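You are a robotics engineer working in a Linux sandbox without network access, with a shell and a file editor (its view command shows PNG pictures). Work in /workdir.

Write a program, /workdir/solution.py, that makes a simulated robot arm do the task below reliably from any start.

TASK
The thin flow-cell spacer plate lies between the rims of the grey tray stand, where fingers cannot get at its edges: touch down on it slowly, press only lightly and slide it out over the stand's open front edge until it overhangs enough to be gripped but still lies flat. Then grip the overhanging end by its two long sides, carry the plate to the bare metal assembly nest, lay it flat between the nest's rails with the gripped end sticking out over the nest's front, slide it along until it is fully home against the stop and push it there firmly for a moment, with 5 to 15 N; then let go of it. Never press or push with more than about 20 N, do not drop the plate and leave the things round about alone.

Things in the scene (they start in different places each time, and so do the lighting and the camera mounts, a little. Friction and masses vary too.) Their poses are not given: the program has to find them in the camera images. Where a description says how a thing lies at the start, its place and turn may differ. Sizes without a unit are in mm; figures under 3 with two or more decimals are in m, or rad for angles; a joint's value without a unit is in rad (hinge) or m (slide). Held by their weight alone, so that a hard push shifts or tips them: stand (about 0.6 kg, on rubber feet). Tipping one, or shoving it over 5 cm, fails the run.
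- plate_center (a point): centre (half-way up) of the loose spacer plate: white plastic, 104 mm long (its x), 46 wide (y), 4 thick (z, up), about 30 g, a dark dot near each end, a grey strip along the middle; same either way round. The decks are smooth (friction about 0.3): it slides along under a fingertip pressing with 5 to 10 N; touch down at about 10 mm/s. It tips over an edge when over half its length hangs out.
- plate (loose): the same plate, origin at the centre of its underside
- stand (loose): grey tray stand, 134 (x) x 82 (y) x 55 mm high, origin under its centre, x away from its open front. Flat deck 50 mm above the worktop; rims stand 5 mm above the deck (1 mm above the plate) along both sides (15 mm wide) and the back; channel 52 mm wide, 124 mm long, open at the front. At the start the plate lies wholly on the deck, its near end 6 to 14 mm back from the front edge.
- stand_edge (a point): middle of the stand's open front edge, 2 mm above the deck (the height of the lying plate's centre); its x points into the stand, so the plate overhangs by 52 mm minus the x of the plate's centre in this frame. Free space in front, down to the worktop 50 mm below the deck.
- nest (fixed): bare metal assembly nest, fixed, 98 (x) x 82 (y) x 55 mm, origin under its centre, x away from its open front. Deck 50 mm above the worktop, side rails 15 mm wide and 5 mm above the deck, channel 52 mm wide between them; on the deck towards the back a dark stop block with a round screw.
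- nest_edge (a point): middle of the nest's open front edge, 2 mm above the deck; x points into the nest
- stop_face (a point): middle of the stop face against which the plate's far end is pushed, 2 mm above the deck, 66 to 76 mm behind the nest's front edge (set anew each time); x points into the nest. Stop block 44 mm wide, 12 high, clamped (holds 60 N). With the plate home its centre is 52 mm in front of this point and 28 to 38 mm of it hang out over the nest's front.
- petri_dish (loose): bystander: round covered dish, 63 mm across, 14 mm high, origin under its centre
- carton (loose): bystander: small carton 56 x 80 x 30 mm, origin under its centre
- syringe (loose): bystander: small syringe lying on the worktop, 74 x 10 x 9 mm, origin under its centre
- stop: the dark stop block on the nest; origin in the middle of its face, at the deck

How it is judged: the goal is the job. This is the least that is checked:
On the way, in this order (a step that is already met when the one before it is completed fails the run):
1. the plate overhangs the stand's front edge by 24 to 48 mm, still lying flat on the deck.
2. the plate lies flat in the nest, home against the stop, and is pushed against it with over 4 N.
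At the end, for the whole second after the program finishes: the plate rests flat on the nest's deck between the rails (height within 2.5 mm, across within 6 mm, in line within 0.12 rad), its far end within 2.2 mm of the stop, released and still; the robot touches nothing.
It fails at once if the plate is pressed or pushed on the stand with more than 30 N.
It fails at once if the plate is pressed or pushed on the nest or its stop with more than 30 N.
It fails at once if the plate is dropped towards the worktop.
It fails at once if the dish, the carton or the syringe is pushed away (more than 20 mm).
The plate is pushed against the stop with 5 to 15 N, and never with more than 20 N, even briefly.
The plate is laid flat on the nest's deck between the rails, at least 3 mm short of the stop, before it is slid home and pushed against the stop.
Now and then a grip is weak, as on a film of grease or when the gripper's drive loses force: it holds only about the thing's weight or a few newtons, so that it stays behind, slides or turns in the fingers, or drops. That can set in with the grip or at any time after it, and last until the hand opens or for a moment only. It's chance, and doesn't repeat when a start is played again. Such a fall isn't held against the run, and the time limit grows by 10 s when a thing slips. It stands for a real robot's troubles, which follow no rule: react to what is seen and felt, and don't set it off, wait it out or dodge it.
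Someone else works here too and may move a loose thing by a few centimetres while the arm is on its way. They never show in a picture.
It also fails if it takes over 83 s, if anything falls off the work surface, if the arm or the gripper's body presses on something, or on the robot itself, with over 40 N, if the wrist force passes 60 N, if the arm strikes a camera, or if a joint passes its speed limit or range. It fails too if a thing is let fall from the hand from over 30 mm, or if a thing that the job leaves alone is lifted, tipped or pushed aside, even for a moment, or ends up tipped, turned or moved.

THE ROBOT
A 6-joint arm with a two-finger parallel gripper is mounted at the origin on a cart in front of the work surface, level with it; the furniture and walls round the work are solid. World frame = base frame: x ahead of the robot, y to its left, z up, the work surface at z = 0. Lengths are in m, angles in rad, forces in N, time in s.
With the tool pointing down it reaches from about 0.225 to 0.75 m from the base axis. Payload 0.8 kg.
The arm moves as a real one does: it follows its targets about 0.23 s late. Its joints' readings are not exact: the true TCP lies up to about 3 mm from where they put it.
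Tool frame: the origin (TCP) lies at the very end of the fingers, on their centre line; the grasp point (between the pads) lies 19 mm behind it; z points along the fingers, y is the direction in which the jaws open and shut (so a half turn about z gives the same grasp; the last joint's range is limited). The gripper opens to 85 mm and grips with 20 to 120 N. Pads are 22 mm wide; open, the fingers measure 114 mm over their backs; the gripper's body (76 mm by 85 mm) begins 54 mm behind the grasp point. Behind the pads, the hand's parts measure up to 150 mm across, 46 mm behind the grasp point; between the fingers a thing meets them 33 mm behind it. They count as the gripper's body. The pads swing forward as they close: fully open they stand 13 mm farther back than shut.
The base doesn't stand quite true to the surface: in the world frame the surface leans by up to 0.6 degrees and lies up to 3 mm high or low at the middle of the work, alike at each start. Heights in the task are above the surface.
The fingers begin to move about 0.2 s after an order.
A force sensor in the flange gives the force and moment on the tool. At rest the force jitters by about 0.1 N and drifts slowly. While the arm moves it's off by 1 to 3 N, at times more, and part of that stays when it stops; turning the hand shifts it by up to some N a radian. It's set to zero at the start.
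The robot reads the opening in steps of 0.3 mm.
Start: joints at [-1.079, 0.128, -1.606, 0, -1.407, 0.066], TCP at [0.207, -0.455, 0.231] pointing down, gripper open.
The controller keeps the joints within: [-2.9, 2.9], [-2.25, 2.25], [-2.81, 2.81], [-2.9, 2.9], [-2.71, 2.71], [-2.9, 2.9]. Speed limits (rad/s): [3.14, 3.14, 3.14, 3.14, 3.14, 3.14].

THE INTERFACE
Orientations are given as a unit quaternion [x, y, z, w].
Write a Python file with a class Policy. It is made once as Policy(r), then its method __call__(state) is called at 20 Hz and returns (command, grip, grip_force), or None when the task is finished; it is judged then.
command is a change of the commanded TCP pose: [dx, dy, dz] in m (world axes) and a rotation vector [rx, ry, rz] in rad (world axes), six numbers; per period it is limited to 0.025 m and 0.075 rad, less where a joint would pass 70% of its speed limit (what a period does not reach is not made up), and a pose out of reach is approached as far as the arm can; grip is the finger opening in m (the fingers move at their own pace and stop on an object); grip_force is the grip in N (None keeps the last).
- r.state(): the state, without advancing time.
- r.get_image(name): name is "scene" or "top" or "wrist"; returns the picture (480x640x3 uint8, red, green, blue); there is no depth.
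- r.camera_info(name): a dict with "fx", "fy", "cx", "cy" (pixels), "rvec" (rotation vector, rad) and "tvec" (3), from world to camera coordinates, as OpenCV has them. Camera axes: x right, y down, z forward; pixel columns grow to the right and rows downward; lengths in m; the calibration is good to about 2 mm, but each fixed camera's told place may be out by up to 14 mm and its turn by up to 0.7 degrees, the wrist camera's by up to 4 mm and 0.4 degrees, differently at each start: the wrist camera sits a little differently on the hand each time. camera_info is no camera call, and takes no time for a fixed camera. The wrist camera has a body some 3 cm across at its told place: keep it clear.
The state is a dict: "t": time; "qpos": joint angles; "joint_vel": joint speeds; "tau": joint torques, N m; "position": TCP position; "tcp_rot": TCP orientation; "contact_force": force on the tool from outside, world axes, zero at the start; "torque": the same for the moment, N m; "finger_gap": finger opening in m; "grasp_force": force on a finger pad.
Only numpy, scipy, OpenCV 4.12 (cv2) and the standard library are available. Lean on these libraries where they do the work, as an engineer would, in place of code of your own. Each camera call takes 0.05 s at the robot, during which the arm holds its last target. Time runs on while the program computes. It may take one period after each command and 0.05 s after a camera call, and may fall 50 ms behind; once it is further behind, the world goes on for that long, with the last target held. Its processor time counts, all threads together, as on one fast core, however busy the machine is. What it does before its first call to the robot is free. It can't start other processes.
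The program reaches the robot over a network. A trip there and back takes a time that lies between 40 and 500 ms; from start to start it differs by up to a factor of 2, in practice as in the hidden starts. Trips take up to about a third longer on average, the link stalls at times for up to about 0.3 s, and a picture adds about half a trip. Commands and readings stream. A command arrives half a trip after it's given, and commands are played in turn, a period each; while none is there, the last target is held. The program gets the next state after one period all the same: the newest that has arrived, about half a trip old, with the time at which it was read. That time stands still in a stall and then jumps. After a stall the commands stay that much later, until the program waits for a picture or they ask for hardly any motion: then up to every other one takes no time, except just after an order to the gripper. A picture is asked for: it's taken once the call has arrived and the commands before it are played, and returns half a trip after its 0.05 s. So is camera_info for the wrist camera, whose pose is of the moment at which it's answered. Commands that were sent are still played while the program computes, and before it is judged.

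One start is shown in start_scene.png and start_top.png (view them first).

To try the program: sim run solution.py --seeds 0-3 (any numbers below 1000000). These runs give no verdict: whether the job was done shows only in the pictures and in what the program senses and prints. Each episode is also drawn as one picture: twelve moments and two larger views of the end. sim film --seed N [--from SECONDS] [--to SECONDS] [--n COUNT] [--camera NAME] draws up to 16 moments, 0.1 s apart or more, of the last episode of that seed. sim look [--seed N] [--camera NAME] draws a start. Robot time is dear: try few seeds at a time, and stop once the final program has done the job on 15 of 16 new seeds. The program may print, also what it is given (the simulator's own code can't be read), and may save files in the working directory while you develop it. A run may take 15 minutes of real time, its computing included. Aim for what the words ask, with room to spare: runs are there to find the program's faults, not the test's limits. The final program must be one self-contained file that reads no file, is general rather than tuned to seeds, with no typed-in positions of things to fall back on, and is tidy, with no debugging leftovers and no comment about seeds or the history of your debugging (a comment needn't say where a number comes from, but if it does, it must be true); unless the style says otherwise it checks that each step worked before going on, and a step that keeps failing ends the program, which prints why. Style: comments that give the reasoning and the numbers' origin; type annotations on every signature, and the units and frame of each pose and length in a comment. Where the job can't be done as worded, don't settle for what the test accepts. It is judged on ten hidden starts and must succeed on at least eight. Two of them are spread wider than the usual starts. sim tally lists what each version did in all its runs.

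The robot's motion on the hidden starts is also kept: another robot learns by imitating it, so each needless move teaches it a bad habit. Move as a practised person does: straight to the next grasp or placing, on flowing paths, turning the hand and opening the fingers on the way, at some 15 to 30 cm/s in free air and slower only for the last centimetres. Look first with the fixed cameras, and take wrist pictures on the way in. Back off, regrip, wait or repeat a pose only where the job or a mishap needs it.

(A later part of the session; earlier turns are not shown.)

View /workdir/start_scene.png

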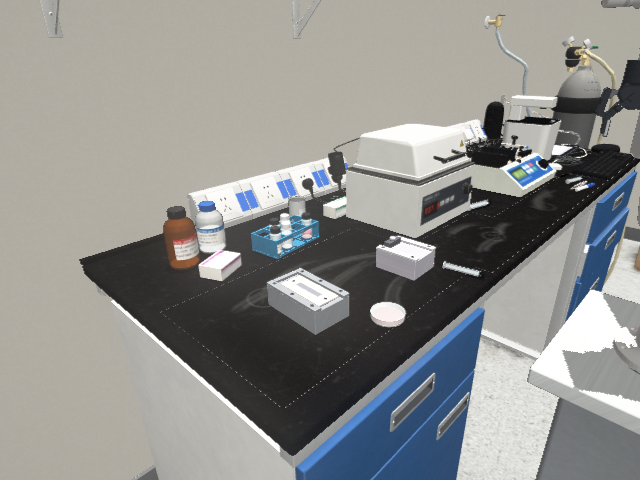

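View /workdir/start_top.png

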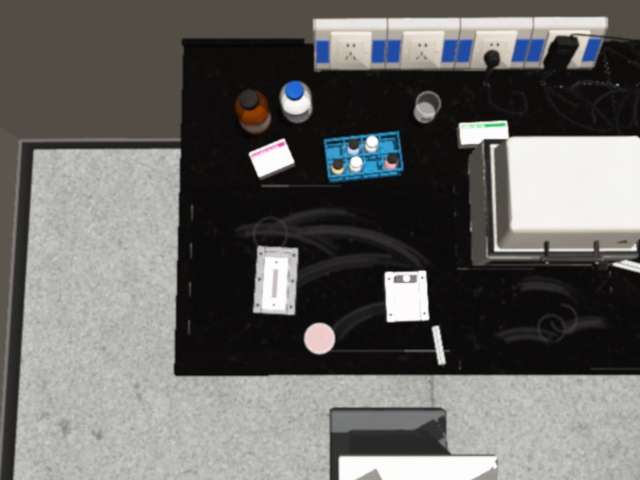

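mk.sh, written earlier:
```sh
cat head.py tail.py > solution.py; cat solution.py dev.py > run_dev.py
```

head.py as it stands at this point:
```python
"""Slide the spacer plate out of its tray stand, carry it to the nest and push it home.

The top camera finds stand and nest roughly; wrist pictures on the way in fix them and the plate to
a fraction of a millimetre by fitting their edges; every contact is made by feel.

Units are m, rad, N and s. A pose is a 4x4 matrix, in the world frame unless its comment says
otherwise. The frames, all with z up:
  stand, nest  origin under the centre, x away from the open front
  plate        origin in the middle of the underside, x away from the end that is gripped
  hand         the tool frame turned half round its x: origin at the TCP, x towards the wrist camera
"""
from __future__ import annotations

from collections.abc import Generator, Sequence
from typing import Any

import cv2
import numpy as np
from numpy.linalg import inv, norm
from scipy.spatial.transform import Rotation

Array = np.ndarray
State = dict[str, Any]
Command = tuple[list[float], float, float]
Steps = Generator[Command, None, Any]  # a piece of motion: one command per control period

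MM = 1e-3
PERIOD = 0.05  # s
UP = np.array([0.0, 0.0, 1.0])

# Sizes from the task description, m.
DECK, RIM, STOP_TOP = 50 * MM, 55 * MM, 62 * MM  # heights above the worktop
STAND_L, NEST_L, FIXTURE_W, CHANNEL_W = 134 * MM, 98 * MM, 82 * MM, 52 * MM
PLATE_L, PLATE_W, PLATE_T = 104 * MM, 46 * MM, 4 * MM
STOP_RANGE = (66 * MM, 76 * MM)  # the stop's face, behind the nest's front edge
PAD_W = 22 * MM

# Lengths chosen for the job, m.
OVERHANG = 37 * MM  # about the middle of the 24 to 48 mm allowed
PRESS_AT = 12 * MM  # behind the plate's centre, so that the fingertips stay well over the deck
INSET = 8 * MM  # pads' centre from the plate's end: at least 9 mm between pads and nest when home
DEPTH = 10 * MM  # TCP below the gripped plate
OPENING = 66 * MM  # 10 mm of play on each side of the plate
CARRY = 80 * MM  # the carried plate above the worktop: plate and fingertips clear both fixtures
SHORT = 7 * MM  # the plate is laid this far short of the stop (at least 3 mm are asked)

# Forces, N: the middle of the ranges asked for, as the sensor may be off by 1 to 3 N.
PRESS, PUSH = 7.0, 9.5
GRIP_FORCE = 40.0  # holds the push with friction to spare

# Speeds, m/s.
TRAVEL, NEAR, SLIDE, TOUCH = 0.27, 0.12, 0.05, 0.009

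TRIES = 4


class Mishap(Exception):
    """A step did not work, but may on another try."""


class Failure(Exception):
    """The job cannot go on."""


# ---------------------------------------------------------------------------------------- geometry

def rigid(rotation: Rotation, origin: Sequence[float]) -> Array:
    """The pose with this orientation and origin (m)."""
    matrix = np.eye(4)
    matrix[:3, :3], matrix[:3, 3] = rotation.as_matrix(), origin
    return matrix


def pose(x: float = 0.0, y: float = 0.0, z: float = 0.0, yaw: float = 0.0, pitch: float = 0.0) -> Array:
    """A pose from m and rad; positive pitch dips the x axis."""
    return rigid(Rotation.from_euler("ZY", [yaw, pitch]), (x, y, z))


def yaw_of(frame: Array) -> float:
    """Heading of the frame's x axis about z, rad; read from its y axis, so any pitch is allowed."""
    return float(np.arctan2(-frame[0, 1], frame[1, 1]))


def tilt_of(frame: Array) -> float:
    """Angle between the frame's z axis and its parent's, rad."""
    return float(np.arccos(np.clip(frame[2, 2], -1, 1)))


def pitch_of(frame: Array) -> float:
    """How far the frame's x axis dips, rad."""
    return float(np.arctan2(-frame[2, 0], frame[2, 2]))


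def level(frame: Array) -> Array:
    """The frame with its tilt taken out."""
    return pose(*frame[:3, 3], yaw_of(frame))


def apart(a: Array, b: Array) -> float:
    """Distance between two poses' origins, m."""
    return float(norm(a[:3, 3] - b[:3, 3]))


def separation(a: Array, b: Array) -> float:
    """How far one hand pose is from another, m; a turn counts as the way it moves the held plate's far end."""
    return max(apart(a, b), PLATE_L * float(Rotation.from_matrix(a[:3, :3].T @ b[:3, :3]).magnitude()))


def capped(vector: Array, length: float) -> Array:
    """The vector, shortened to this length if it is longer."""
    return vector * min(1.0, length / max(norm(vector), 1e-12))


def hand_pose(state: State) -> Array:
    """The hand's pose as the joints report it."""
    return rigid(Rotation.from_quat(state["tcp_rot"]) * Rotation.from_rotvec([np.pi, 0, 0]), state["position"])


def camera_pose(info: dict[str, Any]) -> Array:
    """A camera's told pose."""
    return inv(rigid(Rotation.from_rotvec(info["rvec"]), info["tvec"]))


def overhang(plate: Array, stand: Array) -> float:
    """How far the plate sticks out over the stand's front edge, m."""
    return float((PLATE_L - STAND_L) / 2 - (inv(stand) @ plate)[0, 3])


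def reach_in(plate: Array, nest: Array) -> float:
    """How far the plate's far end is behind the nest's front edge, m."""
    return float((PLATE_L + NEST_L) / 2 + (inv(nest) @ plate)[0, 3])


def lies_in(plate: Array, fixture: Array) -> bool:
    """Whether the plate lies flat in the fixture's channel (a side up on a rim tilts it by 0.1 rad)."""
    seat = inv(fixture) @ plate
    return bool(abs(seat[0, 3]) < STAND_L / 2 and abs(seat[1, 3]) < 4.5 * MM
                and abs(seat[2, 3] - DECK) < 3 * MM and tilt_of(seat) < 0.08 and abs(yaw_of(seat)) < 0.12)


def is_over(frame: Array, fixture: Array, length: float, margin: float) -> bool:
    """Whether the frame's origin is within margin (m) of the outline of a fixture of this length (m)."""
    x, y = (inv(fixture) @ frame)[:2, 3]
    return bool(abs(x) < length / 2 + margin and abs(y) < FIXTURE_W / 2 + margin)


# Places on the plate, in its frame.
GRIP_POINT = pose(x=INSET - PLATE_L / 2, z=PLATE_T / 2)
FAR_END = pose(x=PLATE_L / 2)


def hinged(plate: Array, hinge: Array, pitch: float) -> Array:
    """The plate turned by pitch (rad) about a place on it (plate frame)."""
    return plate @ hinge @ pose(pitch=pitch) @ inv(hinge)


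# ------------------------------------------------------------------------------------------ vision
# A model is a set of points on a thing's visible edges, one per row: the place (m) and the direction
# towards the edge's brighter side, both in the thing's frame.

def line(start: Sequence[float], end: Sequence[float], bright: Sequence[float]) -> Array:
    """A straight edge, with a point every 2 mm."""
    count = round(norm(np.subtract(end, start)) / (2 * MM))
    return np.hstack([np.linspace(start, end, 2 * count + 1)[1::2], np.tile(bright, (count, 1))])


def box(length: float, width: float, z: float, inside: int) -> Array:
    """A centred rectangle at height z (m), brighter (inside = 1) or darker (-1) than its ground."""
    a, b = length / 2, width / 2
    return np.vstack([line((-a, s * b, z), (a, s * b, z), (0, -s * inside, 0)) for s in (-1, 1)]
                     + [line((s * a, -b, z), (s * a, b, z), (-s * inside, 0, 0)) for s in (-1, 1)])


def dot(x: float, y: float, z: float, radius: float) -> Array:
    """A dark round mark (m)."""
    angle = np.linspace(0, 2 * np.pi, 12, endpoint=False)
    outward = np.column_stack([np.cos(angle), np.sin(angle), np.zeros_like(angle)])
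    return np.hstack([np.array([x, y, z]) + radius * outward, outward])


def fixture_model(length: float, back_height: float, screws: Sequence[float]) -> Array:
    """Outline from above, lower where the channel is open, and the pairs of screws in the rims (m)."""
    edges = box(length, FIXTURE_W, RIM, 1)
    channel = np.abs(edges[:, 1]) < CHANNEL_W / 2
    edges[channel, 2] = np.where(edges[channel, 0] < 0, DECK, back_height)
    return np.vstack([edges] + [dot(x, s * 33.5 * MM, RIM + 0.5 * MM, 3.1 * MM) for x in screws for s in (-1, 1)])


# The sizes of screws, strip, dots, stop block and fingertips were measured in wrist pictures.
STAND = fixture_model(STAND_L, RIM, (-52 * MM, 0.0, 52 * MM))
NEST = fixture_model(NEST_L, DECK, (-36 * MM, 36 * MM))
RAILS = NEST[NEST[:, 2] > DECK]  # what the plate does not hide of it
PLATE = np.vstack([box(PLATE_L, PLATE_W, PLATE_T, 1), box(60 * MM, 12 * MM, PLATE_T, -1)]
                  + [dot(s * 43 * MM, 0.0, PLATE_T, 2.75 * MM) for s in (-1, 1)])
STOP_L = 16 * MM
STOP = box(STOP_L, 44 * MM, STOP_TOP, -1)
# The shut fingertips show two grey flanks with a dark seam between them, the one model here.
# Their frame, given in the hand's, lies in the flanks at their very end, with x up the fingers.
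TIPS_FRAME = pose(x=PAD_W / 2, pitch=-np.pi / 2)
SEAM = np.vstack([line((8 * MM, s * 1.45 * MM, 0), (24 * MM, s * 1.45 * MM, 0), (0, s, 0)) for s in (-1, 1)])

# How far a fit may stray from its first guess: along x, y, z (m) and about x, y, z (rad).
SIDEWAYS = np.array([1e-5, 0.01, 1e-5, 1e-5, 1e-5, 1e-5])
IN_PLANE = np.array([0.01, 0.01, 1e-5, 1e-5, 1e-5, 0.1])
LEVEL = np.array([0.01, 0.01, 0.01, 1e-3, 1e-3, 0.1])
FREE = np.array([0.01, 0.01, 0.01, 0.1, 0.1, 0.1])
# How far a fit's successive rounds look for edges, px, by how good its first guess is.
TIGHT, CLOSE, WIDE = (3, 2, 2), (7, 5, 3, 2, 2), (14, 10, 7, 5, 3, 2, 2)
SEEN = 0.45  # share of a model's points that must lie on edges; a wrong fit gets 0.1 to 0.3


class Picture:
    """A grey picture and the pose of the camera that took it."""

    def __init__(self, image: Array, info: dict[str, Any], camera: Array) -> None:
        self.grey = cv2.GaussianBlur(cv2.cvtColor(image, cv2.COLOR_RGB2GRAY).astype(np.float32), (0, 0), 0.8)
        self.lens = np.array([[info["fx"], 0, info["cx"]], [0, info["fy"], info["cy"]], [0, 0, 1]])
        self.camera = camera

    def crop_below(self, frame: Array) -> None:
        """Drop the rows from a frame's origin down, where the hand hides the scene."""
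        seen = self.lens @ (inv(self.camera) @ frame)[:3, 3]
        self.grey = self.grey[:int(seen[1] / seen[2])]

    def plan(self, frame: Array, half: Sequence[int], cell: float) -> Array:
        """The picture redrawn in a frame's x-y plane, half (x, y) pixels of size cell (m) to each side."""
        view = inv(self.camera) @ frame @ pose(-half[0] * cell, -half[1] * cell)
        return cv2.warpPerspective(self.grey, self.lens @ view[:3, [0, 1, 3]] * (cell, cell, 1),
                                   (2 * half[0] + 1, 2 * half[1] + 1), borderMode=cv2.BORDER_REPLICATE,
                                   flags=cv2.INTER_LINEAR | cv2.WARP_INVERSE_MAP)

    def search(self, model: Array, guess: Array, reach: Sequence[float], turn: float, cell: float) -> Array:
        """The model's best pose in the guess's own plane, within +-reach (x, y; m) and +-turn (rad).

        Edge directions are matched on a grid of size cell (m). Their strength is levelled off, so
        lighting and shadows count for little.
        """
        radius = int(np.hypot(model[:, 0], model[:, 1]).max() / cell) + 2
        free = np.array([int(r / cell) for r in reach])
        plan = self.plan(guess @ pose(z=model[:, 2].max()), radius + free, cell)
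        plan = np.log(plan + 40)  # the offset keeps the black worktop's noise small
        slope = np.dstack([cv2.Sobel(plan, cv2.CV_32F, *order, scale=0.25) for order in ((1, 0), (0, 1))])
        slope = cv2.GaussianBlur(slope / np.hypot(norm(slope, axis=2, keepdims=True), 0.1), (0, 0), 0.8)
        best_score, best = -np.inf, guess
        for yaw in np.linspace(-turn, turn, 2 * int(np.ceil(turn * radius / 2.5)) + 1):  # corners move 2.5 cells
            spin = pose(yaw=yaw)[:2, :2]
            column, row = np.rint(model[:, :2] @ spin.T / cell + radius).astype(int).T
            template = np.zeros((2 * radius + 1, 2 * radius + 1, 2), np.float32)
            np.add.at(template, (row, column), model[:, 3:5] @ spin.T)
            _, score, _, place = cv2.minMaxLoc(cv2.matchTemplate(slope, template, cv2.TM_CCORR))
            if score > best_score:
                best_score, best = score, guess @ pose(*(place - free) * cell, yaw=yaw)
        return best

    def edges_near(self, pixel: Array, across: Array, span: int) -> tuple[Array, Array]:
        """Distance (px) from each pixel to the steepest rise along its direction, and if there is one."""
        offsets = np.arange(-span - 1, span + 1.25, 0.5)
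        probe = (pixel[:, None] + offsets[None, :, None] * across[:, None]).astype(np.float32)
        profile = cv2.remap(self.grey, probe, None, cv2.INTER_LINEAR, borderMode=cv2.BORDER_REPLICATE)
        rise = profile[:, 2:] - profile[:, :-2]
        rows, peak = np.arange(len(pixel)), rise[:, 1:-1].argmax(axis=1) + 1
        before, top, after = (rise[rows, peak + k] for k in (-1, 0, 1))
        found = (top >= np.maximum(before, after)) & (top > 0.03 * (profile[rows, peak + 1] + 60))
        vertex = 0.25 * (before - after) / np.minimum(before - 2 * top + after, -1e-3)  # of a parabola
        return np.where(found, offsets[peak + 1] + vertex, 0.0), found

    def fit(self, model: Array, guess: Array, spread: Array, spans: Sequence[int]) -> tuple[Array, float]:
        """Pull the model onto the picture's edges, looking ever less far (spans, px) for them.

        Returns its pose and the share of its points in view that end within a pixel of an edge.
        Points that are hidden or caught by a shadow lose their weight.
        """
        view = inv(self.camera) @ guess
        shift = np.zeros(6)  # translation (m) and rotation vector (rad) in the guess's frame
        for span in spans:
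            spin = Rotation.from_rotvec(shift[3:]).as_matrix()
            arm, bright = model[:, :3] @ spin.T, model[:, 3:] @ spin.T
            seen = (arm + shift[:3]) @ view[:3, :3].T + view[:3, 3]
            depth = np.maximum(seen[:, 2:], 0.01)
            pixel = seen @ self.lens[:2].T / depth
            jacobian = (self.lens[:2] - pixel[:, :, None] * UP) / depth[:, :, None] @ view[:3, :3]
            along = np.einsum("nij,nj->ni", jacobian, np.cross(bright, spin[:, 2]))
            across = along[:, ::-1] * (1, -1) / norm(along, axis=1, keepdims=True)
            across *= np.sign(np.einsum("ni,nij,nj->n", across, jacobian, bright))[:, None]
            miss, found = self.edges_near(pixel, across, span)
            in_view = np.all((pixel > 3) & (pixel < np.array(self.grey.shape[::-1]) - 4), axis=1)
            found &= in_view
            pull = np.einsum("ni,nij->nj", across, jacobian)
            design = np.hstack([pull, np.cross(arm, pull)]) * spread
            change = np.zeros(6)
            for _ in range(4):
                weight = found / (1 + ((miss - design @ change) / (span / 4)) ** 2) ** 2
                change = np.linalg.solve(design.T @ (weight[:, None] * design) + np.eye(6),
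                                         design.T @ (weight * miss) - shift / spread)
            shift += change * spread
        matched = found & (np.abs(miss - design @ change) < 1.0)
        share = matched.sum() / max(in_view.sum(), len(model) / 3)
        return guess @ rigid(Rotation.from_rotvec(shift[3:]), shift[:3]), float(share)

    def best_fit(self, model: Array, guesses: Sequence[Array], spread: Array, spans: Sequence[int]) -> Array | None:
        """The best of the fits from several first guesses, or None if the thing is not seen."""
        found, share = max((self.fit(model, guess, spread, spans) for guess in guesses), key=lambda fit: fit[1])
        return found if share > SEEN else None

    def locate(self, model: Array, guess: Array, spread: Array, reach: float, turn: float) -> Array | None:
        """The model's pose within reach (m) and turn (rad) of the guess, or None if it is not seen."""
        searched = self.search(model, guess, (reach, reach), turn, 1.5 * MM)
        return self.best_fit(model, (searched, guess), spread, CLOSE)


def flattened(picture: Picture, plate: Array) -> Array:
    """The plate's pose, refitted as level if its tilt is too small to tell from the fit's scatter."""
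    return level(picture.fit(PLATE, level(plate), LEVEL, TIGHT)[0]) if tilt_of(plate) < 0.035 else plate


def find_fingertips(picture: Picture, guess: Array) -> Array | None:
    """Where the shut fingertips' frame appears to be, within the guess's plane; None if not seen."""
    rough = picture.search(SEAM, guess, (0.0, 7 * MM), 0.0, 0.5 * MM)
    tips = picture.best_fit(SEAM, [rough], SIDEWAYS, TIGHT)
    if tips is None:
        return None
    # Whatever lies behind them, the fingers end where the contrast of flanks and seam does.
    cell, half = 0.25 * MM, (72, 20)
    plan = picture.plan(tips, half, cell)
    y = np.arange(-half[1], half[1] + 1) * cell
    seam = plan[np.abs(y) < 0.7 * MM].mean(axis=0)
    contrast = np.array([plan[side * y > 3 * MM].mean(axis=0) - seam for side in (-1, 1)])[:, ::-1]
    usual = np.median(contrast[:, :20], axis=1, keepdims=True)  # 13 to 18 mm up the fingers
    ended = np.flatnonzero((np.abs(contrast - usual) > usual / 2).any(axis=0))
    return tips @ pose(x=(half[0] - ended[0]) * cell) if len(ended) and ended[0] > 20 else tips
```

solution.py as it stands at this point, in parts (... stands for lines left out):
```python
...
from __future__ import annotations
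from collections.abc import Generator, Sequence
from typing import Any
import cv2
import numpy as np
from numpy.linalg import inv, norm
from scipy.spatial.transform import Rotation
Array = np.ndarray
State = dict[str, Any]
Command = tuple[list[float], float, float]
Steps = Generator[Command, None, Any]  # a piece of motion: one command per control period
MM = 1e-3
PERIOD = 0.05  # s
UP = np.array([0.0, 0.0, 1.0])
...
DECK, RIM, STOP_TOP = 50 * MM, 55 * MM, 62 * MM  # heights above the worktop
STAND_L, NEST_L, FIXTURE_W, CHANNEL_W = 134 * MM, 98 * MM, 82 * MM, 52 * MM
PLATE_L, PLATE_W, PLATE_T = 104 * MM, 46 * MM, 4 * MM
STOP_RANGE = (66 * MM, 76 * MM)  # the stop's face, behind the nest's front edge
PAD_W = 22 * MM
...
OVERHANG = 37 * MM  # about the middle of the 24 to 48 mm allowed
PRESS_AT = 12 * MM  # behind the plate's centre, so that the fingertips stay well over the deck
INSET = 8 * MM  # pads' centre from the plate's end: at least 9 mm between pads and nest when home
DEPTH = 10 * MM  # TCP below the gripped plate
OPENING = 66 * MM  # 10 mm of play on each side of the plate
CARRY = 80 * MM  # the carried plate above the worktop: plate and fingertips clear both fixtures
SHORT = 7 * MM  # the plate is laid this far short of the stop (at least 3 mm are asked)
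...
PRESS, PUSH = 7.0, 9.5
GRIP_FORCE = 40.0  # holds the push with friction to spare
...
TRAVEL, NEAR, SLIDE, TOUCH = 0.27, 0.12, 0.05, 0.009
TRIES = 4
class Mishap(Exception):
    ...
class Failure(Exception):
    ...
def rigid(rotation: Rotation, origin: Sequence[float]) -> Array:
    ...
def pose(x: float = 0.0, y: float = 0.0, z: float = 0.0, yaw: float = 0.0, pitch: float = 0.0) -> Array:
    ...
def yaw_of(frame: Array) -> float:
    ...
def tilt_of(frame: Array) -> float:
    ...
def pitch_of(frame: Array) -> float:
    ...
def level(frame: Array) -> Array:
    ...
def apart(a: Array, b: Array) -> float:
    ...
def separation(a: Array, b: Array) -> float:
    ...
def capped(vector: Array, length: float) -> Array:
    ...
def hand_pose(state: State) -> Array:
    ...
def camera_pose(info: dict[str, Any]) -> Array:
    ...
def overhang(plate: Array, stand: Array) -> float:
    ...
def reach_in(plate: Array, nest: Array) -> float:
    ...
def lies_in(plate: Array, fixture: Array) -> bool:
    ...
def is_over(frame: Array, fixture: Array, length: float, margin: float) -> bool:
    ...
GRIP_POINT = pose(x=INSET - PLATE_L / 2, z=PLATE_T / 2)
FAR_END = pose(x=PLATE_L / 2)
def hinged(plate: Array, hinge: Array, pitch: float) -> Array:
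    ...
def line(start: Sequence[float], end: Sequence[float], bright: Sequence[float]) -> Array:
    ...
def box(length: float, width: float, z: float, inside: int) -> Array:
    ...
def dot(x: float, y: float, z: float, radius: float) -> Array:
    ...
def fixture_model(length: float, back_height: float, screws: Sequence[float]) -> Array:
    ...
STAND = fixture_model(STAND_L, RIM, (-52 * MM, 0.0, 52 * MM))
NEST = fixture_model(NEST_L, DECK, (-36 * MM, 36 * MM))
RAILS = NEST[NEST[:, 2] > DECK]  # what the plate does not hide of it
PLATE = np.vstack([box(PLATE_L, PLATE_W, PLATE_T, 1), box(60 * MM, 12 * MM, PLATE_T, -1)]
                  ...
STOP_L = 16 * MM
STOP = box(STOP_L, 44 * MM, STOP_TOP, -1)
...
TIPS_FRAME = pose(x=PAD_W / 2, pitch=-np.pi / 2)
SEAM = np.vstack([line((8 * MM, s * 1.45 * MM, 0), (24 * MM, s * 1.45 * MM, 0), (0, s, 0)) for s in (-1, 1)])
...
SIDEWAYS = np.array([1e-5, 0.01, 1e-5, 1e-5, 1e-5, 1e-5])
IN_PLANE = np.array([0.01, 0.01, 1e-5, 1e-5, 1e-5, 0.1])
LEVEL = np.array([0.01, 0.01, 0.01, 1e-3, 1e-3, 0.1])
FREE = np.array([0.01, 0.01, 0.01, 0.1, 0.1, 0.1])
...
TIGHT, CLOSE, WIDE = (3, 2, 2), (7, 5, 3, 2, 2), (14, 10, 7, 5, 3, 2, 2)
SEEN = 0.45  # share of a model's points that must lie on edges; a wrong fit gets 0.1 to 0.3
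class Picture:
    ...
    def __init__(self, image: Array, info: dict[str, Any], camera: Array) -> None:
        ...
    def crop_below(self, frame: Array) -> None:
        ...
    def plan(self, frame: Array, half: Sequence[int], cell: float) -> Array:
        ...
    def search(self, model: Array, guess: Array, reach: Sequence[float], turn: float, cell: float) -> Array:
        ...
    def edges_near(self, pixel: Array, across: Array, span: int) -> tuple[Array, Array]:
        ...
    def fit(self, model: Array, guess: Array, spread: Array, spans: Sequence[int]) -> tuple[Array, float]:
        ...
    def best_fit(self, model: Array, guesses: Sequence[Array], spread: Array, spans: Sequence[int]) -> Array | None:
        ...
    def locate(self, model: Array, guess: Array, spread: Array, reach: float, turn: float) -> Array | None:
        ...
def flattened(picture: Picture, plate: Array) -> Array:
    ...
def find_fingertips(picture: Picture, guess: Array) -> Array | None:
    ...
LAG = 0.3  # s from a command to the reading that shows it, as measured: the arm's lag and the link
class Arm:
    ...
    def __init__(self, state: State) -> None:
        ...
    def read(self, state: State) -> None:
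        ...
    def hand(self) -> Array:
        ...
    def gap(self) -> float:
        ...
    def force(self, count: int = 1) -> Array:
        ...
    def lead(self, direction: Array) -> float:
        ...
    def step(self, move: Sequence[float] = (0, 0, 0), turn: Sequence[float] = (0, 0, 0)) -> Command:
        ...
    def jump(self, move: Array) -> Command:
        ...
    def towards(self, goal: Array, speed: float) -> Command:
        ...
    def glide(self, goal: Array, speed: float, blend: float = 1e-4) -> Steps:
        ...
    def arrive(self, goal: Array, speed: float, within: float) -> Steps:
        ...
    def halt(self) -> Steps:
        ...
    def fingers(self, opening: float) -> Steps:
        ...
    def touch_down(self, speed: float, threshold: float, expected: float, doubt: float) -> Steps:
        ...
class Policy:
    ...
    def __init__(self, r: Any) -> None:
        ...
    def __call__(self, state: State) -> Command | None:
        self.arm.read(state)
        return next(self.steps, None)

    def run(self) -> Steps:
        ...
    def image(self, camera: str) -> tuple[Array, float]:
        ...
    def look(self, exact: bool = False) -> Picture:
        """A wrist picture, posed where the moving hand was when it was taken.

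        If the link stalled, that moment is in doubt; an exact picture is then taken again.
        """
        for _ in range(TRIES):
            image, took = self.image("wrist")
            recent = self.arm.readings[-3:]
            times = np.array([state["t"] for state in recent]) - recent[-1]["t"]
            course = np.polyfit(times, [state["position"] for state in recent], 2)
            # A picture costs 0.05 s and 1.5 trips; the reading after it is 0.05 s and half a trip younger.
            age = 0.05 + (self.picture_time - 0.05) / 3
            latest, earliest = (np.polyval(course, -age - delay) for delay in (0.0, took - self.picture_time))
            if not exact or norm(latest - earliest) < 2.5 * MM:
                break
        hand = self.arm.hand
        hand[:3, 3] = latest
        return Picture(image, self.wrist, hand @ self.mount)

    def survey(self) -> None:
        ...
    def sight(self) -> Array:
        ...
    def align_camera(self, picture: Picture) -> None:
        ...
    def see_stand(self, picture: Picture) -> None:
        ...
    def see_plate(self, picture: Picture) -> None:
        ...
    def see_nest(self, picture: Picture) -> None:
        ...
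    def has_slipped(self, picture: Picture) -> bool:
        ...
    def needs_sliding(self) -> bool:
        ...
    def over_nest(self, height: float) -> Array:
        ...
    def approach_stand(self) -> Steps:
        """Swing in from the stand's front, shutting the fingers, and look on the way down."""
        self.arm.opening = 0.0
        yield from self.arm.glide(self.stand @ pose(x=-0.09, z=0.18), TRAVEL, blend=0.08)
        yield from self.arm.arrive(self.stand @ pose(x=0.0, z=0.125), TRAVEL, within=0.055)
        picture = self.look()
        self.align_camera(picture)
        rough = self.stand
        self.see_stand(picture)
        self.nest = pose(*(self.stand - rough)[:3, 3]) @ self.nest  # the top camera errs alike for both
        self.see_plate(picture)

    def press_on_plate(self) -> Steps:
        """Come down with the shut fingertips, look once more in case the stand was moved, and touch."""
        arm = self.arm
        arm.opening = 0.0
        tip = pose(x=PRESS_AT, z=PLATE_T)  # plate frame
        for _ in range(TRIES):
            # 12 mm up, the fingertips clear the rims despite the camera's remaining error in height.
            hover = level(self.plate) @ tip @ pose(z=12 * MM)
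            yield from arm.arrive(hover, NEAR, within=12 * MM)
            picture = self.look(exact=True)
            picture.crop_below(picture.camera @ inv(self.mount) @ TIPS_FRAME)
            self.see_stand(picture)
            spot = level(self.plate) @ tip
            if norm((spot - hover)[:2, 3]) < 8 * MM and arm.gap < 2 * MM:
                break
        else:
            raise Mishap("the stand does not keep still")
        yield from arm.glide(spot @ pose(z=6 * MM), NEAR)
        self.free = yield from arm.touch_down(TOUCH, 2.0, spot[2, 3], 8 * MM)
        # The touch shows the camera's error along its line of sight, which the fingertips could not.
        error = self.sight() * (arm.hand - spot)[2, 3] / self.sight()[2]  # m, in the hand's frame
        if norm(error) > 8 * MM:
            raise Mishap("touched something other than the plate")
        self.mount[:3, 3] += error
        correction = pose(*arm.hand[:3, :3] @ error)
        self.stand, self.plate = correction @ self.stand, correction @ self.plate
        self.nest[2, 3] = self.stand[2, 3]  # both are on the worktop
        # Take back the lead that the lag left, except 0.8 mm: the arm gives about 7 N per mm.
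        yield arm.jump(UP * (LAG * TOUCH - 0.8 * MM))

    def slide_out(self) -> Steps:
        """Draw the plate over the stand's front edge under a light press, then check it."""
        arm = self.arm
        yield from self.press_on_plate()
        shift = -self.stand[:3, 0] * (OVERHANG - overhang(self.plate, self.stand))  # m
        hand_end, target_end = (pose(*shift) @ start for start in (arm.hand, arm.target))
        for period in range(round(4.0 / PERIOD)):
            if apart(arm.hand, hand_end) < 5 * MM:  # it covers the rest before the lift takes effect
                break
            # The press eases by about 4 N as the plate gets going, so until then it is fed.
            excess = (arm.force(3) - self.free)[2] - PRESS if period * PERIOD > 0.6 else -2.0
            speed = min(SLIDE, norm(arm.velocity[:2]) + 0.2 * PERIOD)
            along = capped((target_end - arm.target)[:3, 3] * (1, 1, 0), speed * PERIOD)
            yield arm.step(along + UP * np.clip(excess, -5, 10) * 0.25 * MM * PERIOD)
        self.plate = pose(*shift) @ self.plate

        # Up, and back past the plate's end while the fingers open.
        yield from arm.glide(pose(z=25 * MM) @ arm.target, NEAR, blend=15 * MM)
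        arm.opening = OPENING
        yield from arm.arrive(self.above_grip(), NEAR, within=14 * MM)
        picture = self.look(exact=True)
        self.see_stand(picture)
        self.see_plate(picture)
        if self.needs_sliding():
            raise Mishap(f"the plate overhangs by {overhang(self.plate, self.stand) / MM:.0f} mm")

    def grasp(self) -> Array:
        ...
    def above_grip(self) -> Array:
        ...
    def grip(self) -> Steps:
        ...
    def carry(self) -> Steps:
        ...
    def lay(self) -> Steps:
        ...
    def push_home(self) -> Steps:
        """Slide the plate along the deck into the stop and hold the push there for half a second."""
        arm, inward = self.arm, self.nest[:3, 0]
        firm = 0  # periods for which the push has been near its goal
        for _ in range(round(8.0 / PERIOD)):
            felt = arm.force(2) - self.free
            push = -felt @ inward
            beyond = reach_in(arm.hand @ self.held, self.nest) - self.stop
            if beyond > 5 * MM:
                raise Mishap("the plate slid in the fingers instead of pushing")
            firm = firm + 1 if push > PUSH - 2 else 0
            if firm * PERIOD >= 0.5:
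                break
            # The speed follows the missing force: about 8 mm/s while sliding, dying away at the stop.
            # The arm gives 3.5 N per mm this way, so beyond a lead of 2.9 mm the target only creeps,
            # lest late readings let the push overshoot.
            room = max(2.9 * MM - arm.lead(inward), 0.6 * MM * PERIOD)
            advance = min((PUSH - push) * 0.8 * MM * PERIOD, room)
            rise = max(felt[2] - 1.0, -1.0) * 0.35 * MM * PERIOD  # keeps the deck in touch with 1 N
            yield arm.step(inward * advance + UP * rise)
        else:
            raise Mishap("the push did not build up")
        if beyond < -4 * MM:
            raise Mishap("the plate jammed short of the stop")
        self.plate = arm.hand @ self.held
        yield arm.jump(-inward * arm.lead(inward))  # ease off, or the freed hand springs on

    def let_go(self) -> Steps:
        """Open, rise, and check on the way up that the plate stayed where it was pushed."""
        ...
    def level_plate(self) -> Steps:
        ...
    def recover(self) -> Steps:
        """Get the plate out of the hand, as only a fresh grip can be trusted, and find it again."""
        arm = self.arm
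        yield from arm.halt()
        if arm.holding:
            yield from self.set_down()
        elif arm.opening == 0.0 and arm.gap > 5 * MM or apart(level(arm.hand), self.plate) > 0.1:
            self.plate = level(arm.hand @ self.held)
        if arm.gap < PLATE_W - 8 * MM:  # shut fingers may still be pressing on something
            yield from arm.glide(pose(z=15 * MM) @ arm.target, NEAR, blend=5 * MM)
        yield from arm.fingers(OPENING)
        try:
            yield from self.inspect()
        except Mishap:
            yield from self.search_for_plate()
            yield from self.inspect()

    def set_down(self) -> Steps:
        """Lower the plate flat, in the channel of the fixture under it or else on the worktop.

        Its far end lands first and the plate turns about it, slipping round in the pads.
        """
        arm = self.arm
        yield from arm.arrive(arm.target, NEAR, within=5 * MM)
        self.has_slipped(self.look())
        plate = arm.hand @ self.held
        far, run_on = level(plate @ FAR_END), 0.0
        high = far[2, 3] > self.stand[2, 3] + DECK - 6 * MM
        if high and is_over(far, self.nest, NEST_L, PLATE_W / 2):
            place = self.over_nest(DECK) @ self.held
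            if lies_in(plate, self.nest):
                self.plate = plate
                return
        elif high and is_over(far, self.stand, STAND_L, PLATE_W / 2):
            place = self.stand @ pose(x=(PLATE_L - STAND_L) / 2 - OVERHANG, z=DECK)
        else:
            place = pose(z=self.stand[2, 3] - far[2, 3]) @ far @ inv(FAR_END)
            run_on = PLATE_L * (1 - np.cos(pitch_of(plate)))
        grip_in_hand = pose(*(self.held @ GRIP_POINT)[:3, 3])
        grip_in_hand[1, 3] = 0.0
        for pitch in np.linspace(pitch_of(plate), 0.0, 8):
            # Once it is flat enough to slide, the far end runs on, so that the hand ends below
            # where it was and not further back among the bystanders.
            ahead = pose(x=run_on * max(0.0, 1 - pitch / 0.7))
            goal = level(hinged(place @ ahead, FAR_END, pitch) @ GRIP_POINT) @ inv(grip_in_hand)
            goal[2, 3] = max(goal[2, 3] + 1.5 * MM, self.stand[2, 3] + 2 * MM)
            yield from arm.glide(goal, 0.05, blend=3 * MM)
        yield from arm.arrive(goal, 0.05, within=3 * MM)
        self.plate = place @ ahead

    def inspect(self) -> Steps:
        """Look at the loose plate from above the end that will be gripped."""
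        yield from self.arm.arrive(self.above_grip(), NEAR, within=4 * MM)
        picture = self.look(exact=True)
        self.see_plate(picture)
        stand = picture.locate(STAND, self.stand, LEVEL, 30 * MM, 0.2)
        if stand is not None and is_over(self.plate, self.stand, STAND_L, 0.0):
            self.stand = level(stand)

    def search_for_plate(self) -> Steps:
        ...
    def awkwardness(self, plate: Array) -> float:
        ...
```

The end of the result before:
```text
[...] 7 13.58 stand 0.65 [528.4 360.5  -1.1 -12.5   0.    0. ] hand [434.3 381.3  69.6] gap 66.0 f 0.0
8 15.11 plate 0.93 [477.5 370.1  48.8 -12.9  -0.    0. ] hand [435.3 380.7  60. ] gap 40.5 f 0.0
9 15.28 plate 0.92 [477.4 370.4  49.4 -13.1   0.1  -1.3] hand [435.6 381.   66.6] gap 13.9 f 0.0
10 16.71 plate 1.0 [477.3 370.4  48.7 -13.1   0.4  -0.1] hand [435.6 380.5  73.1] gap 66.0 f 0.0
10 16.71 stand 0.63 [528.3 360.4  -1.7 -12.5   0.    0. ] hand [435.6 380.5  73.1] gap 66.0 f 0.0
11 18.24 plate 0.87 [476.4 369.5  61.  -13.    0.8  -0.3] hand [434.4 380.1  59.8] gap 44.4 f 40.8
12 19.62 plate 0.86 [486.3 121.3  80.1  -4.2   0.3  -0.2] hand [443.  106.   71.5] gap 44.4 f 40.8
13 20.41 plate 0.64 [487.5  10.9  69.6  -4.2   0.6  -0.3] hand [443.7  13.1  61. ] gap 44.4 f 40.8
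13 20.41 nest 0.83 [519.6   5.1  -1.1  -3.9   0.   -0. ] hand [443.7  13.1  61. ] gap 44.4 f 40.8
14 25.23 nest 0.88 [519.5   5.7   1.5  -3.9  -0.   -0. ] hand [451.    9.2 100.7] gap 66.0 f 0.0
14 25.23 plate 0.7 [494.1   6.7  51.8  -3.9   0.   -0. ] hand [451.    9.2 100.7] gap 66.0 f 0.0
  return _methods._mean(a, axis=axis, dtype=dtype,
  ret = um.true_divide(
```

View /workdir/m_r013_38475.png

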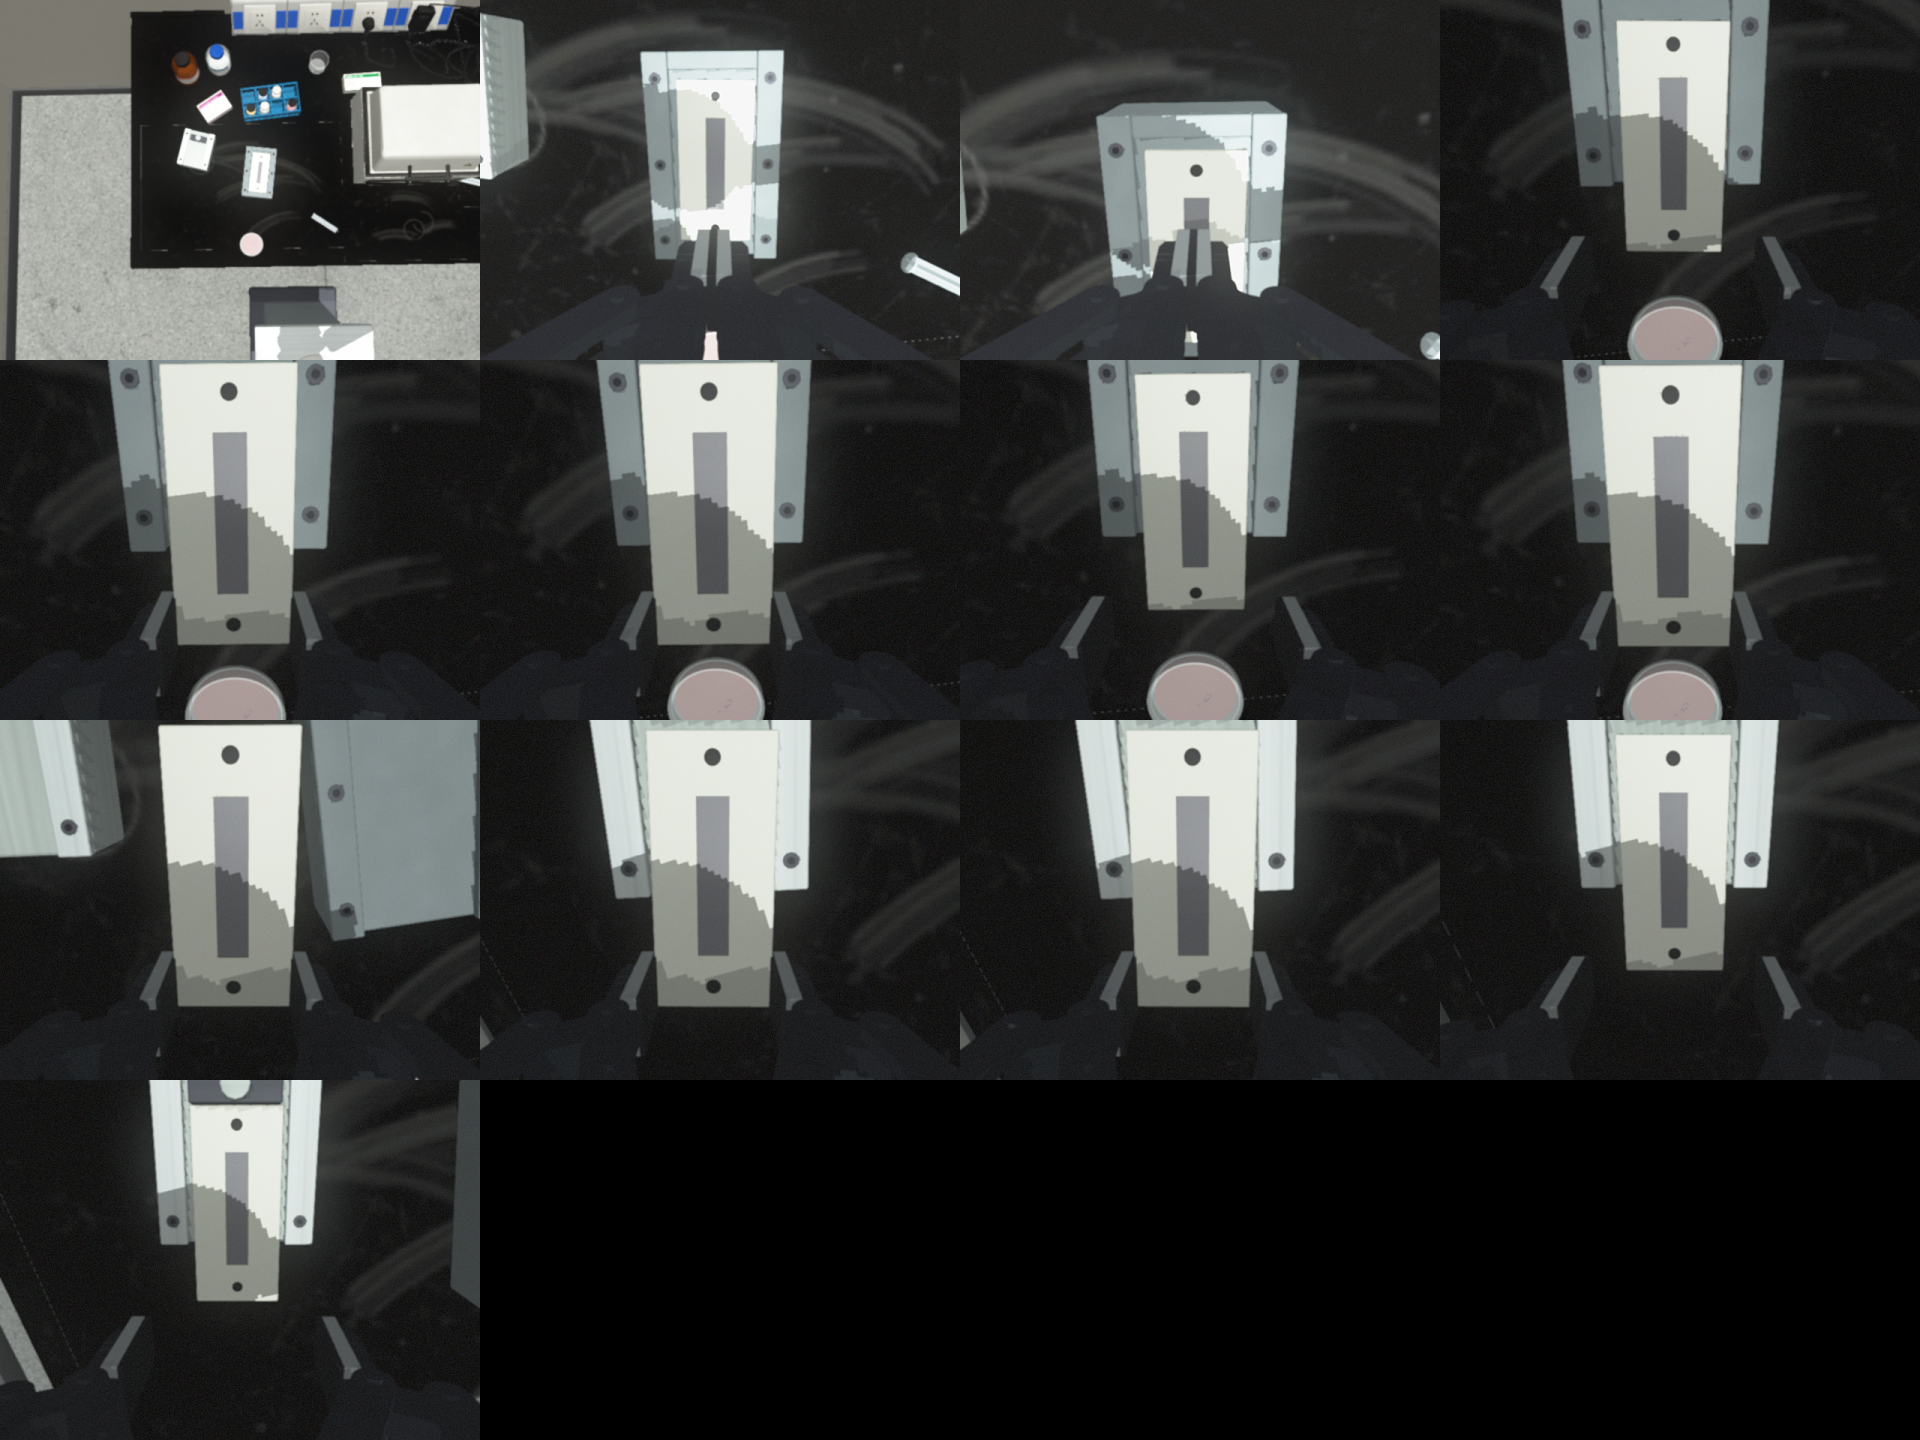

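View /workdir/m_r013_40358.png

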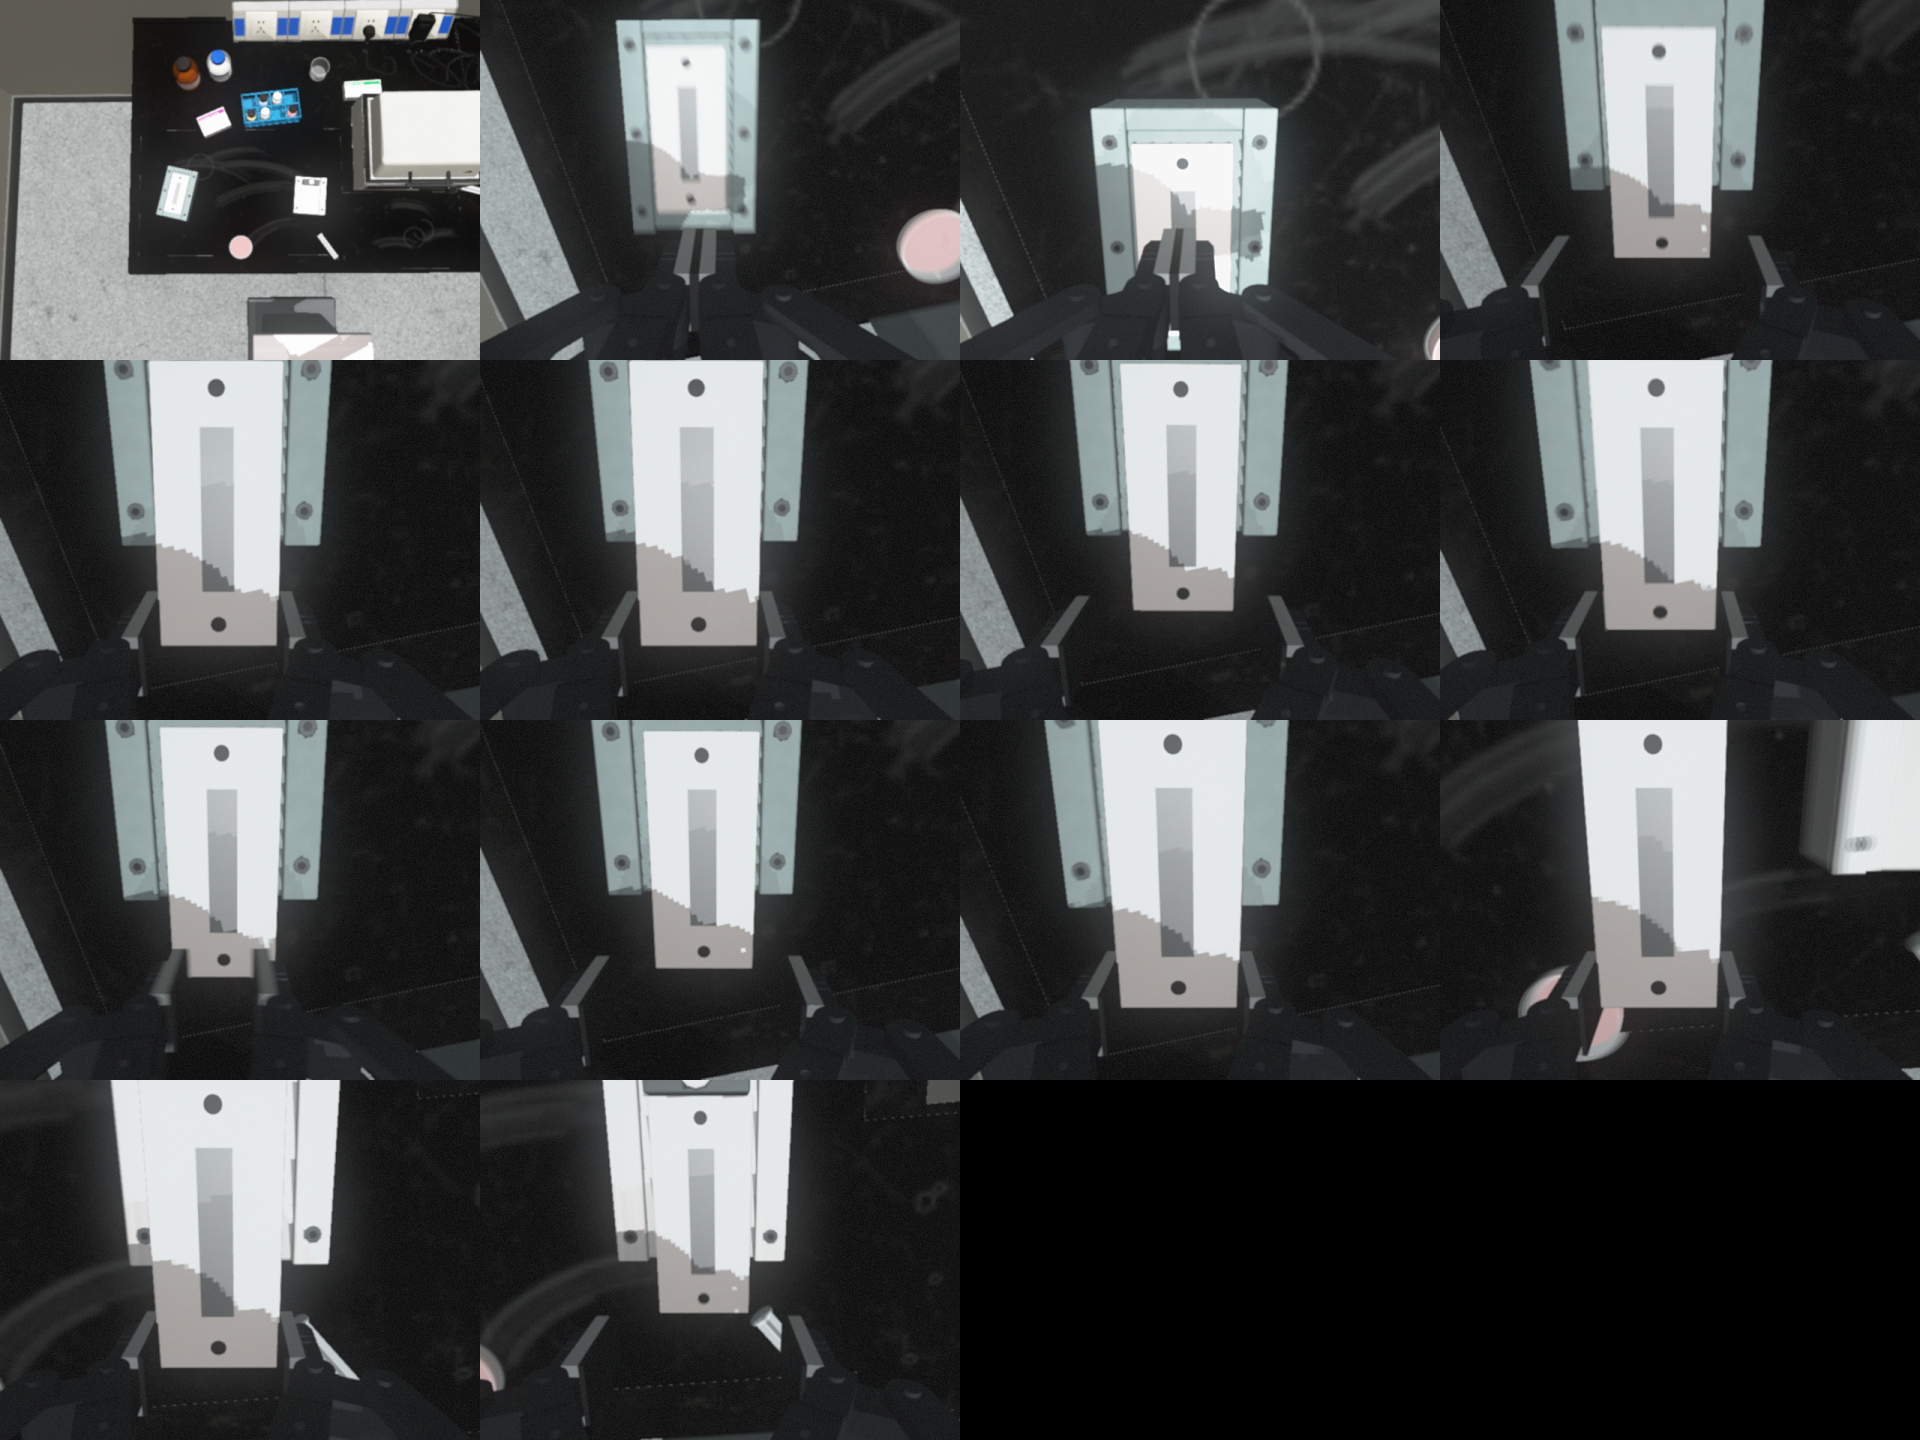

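```bash
cd /workdir; python3 - <<'E'
def sub(s,a,b):
    assert s.count(a)==1,(s.count(a),a); return s.replace(a,b)
h=open('head.py').read(); t=open('tail.py').read()
h=sub(h,'''INSET = 8 * MM  # pads' centre from the plate's end: at least 9 mm''','''INSET = 9 * MM  # pads' centre from the plate's end: at least 8 mm''')
h=sub(h,'''TIPS_FRAME = pose(x=PAD_W / 2, pitch''','''# Its 9.5 mm is the value at which the camera's correction averages out over many starts.
TIPS_FRAME = pose(x=9.5 * MM, pitch''')
h=sub(h,'''TRIES = 4
''','''TRIES = 9  # at the job; another try takes 4 to 10 s
LOOKS = 3  # at one thing
''')
t=t.replace('for _ in range(TRIES):','for _ in range(LOOKS):')
t=sub(t,'''        self.arm.read(state)
        return next''','''        self.arm.read(state)
        if self.arm.holding:
            self.plate = self.arm.hand @ self.held
        return next''')
t=sub(t,'''within=0.055)''','within=0.05)')
t=sub(t,'''errs alike for both
        self.see_plate(picture)
''','''errs alike for both
        # Blur and glare may hide the plate's edges here; its place on the deck is then still known to 4 mm.
        plate = picture.locate(PLATE, self.plate, IN_PLANE, 8 * MM, 0.03)
        if plate is not None:
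            self.plate = level(plate)
''')
a=t.index("        elif arm.opening == 0.0 and"); b=t.index("    def set_down")
t=t[:a]+'''        elif arm.gap < 5 * MM:  # shut fingers may still be pressing on something
            yield from arm.glide(pose(z=15 * MM) @ arm.target, NEAR, blend=5 * MM)
        yield from arm.fingers(OPENING)
        on_fixture = is_over(self.plate, self.stand, STAND_L, 0.0) or is_over(self.plate, self.nest, NEST_L, 0.0)
        self.plate = pose(*self.plate[:2, 3], self.stand[2, 3] + (DECK if on_fixture else 0.0), yaw_of(self.plate))
        if on_fixture or (arm.hand - self.plate)[2, 3] < 20 * MM:  # it has not fallen far
            with suppress(Mishap):
                yield from self.inspect()
                return
        yield from self.search_for_plate()
        yield from self.inspect()

'''+t[b:]
t=sub(t,'''        stand = picture.locate(STAND, self.stand, LEVEL, 30 * MM, 0.2)
        if stand is not None and is_over(self.plate, self.stand, STAND_L, 0.0):
            self.stand = level(stand)
''','''        if is_over(self.plate, self.stand, STAND_L, 50 * MM):  # the stand may have been shifted too
            stand = picture.locate(STAND, self.stand, LEVEL, 60 * MM, 0.25)
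            self.stand = self.stand if stand is None else level(stand)
''')
t=sub(t,'''        self.plate = arm.hand @ self.held
        yield arm.jump(-inward''','''        yield arm.jump(-inward''')
t=sub(t,'''        plate = arm.hand @ self.held
        far, run_on = level(plate @ FAR_END), 0.0
''','''        plate = arm.hand @ self.held
        if lies_in(plate, self.nest):
            return
        far, run_on = level(plate @ FAR_END), 0.0
''')
t=sub(t,'''            if lies_in(plate, self.nest):
                self.plate = plate
                return
''','')
t=sub(t,'''        self.plate = place @ ahead
''','''        arm.holding, self.plate = False, place @ ahead
''')
t=sub(t,"if period * PERIOD > 0.6 else -2.0","if period * PERIOD > 0.6 else -2.5")
h=sub(h,'from typing','from contextlib import suppress\nfrom typing')
open('head.py','w').write(h); open('tail.py','w').write(t)
E
sh mk.sh
cat > mkm.sh <<'E'
# name phase periods_in gap duration
(cat run_dev.py; cat <<F
    def meddle(s,c,st):
        s.k=getattr(s,'k',None)
        if s.k is None and s.phase()=='$2': s.k=0
        if s.k is not None:
            s.k+=1
            if $3<=s.k<$3+$5 and c[1]==0: return (c[0],$4,20.)
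        return c
F
) > $1.py
E
sh mkm.sh m_drop carry/glide 8 0.052 4; sh mkm.sh m_swing carry/glide 6 0.0459 60; sim run m_drop.py --seeds 16-17;  sim run m_swing.py --seeds 18
```

```text
seed 16: ran (23.08 s, 1.16 s of it while the program computed)
  peaks (forces smoothed over 0.04 s; joint_speed as a share of its limit): {'wrist_N': 59.96, 'joint_speed': 0.25}
  printed:
    Try 1: the plate slipped out of the fingers.
    Try 2: the hand ran into something.
    Try 3: the hand ran into something.
    Try 4: the hand ran into something.
    Try 5: the hand ran into something.
    Try 6: the hand ran into something.
    Try 7: the hand ran into something.
    Try 8: the hand ran into something.
    Try 9: the hand ran into something.
    Giving up: 9 tries have failed.
    d/r017_81232.pkl
seed 17: ran (27.99 s, 0.63 s of it while the program computed)
  peaks (forces smoothed over 0.04 s; joint_speed as a share of its limit): {'wrist_N': 13.21, 'joint_speed': 0.26}
  printed:
    Try 1: the plate slipped out of the fingers.
    final True 0.07601375399807894 0.07598062669664632 0.07402635531057192
    The plate is home.
    d/r017_81131.pkl
seed 16 drawn, picture: /workdir/pics/film_19_16.png
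seed 17 drawn, picture: /workdir/pics/film_19_17.png
2 run
seed 18: ran (27.51 s, 0.54 s of it while the program computed)
  peaks (forces smoothed over 0.04 s; joint_speed as a share of its limit): {'wrist_N': 11.09, 'joint_speed': 0.23}
  printed:
    Try 1: the plate slid in the fingers instead of pushing.
    Try 2: the plate slid in the fingers instead of pushing.
    final True 0.0748595688810624 0.07498174668302851 0.07385130940122439
    The plate is home.
    d/r019_5588.pkl
seed 18 drawn, picture: /workdir/pics/film_20_18.png
1 run
```

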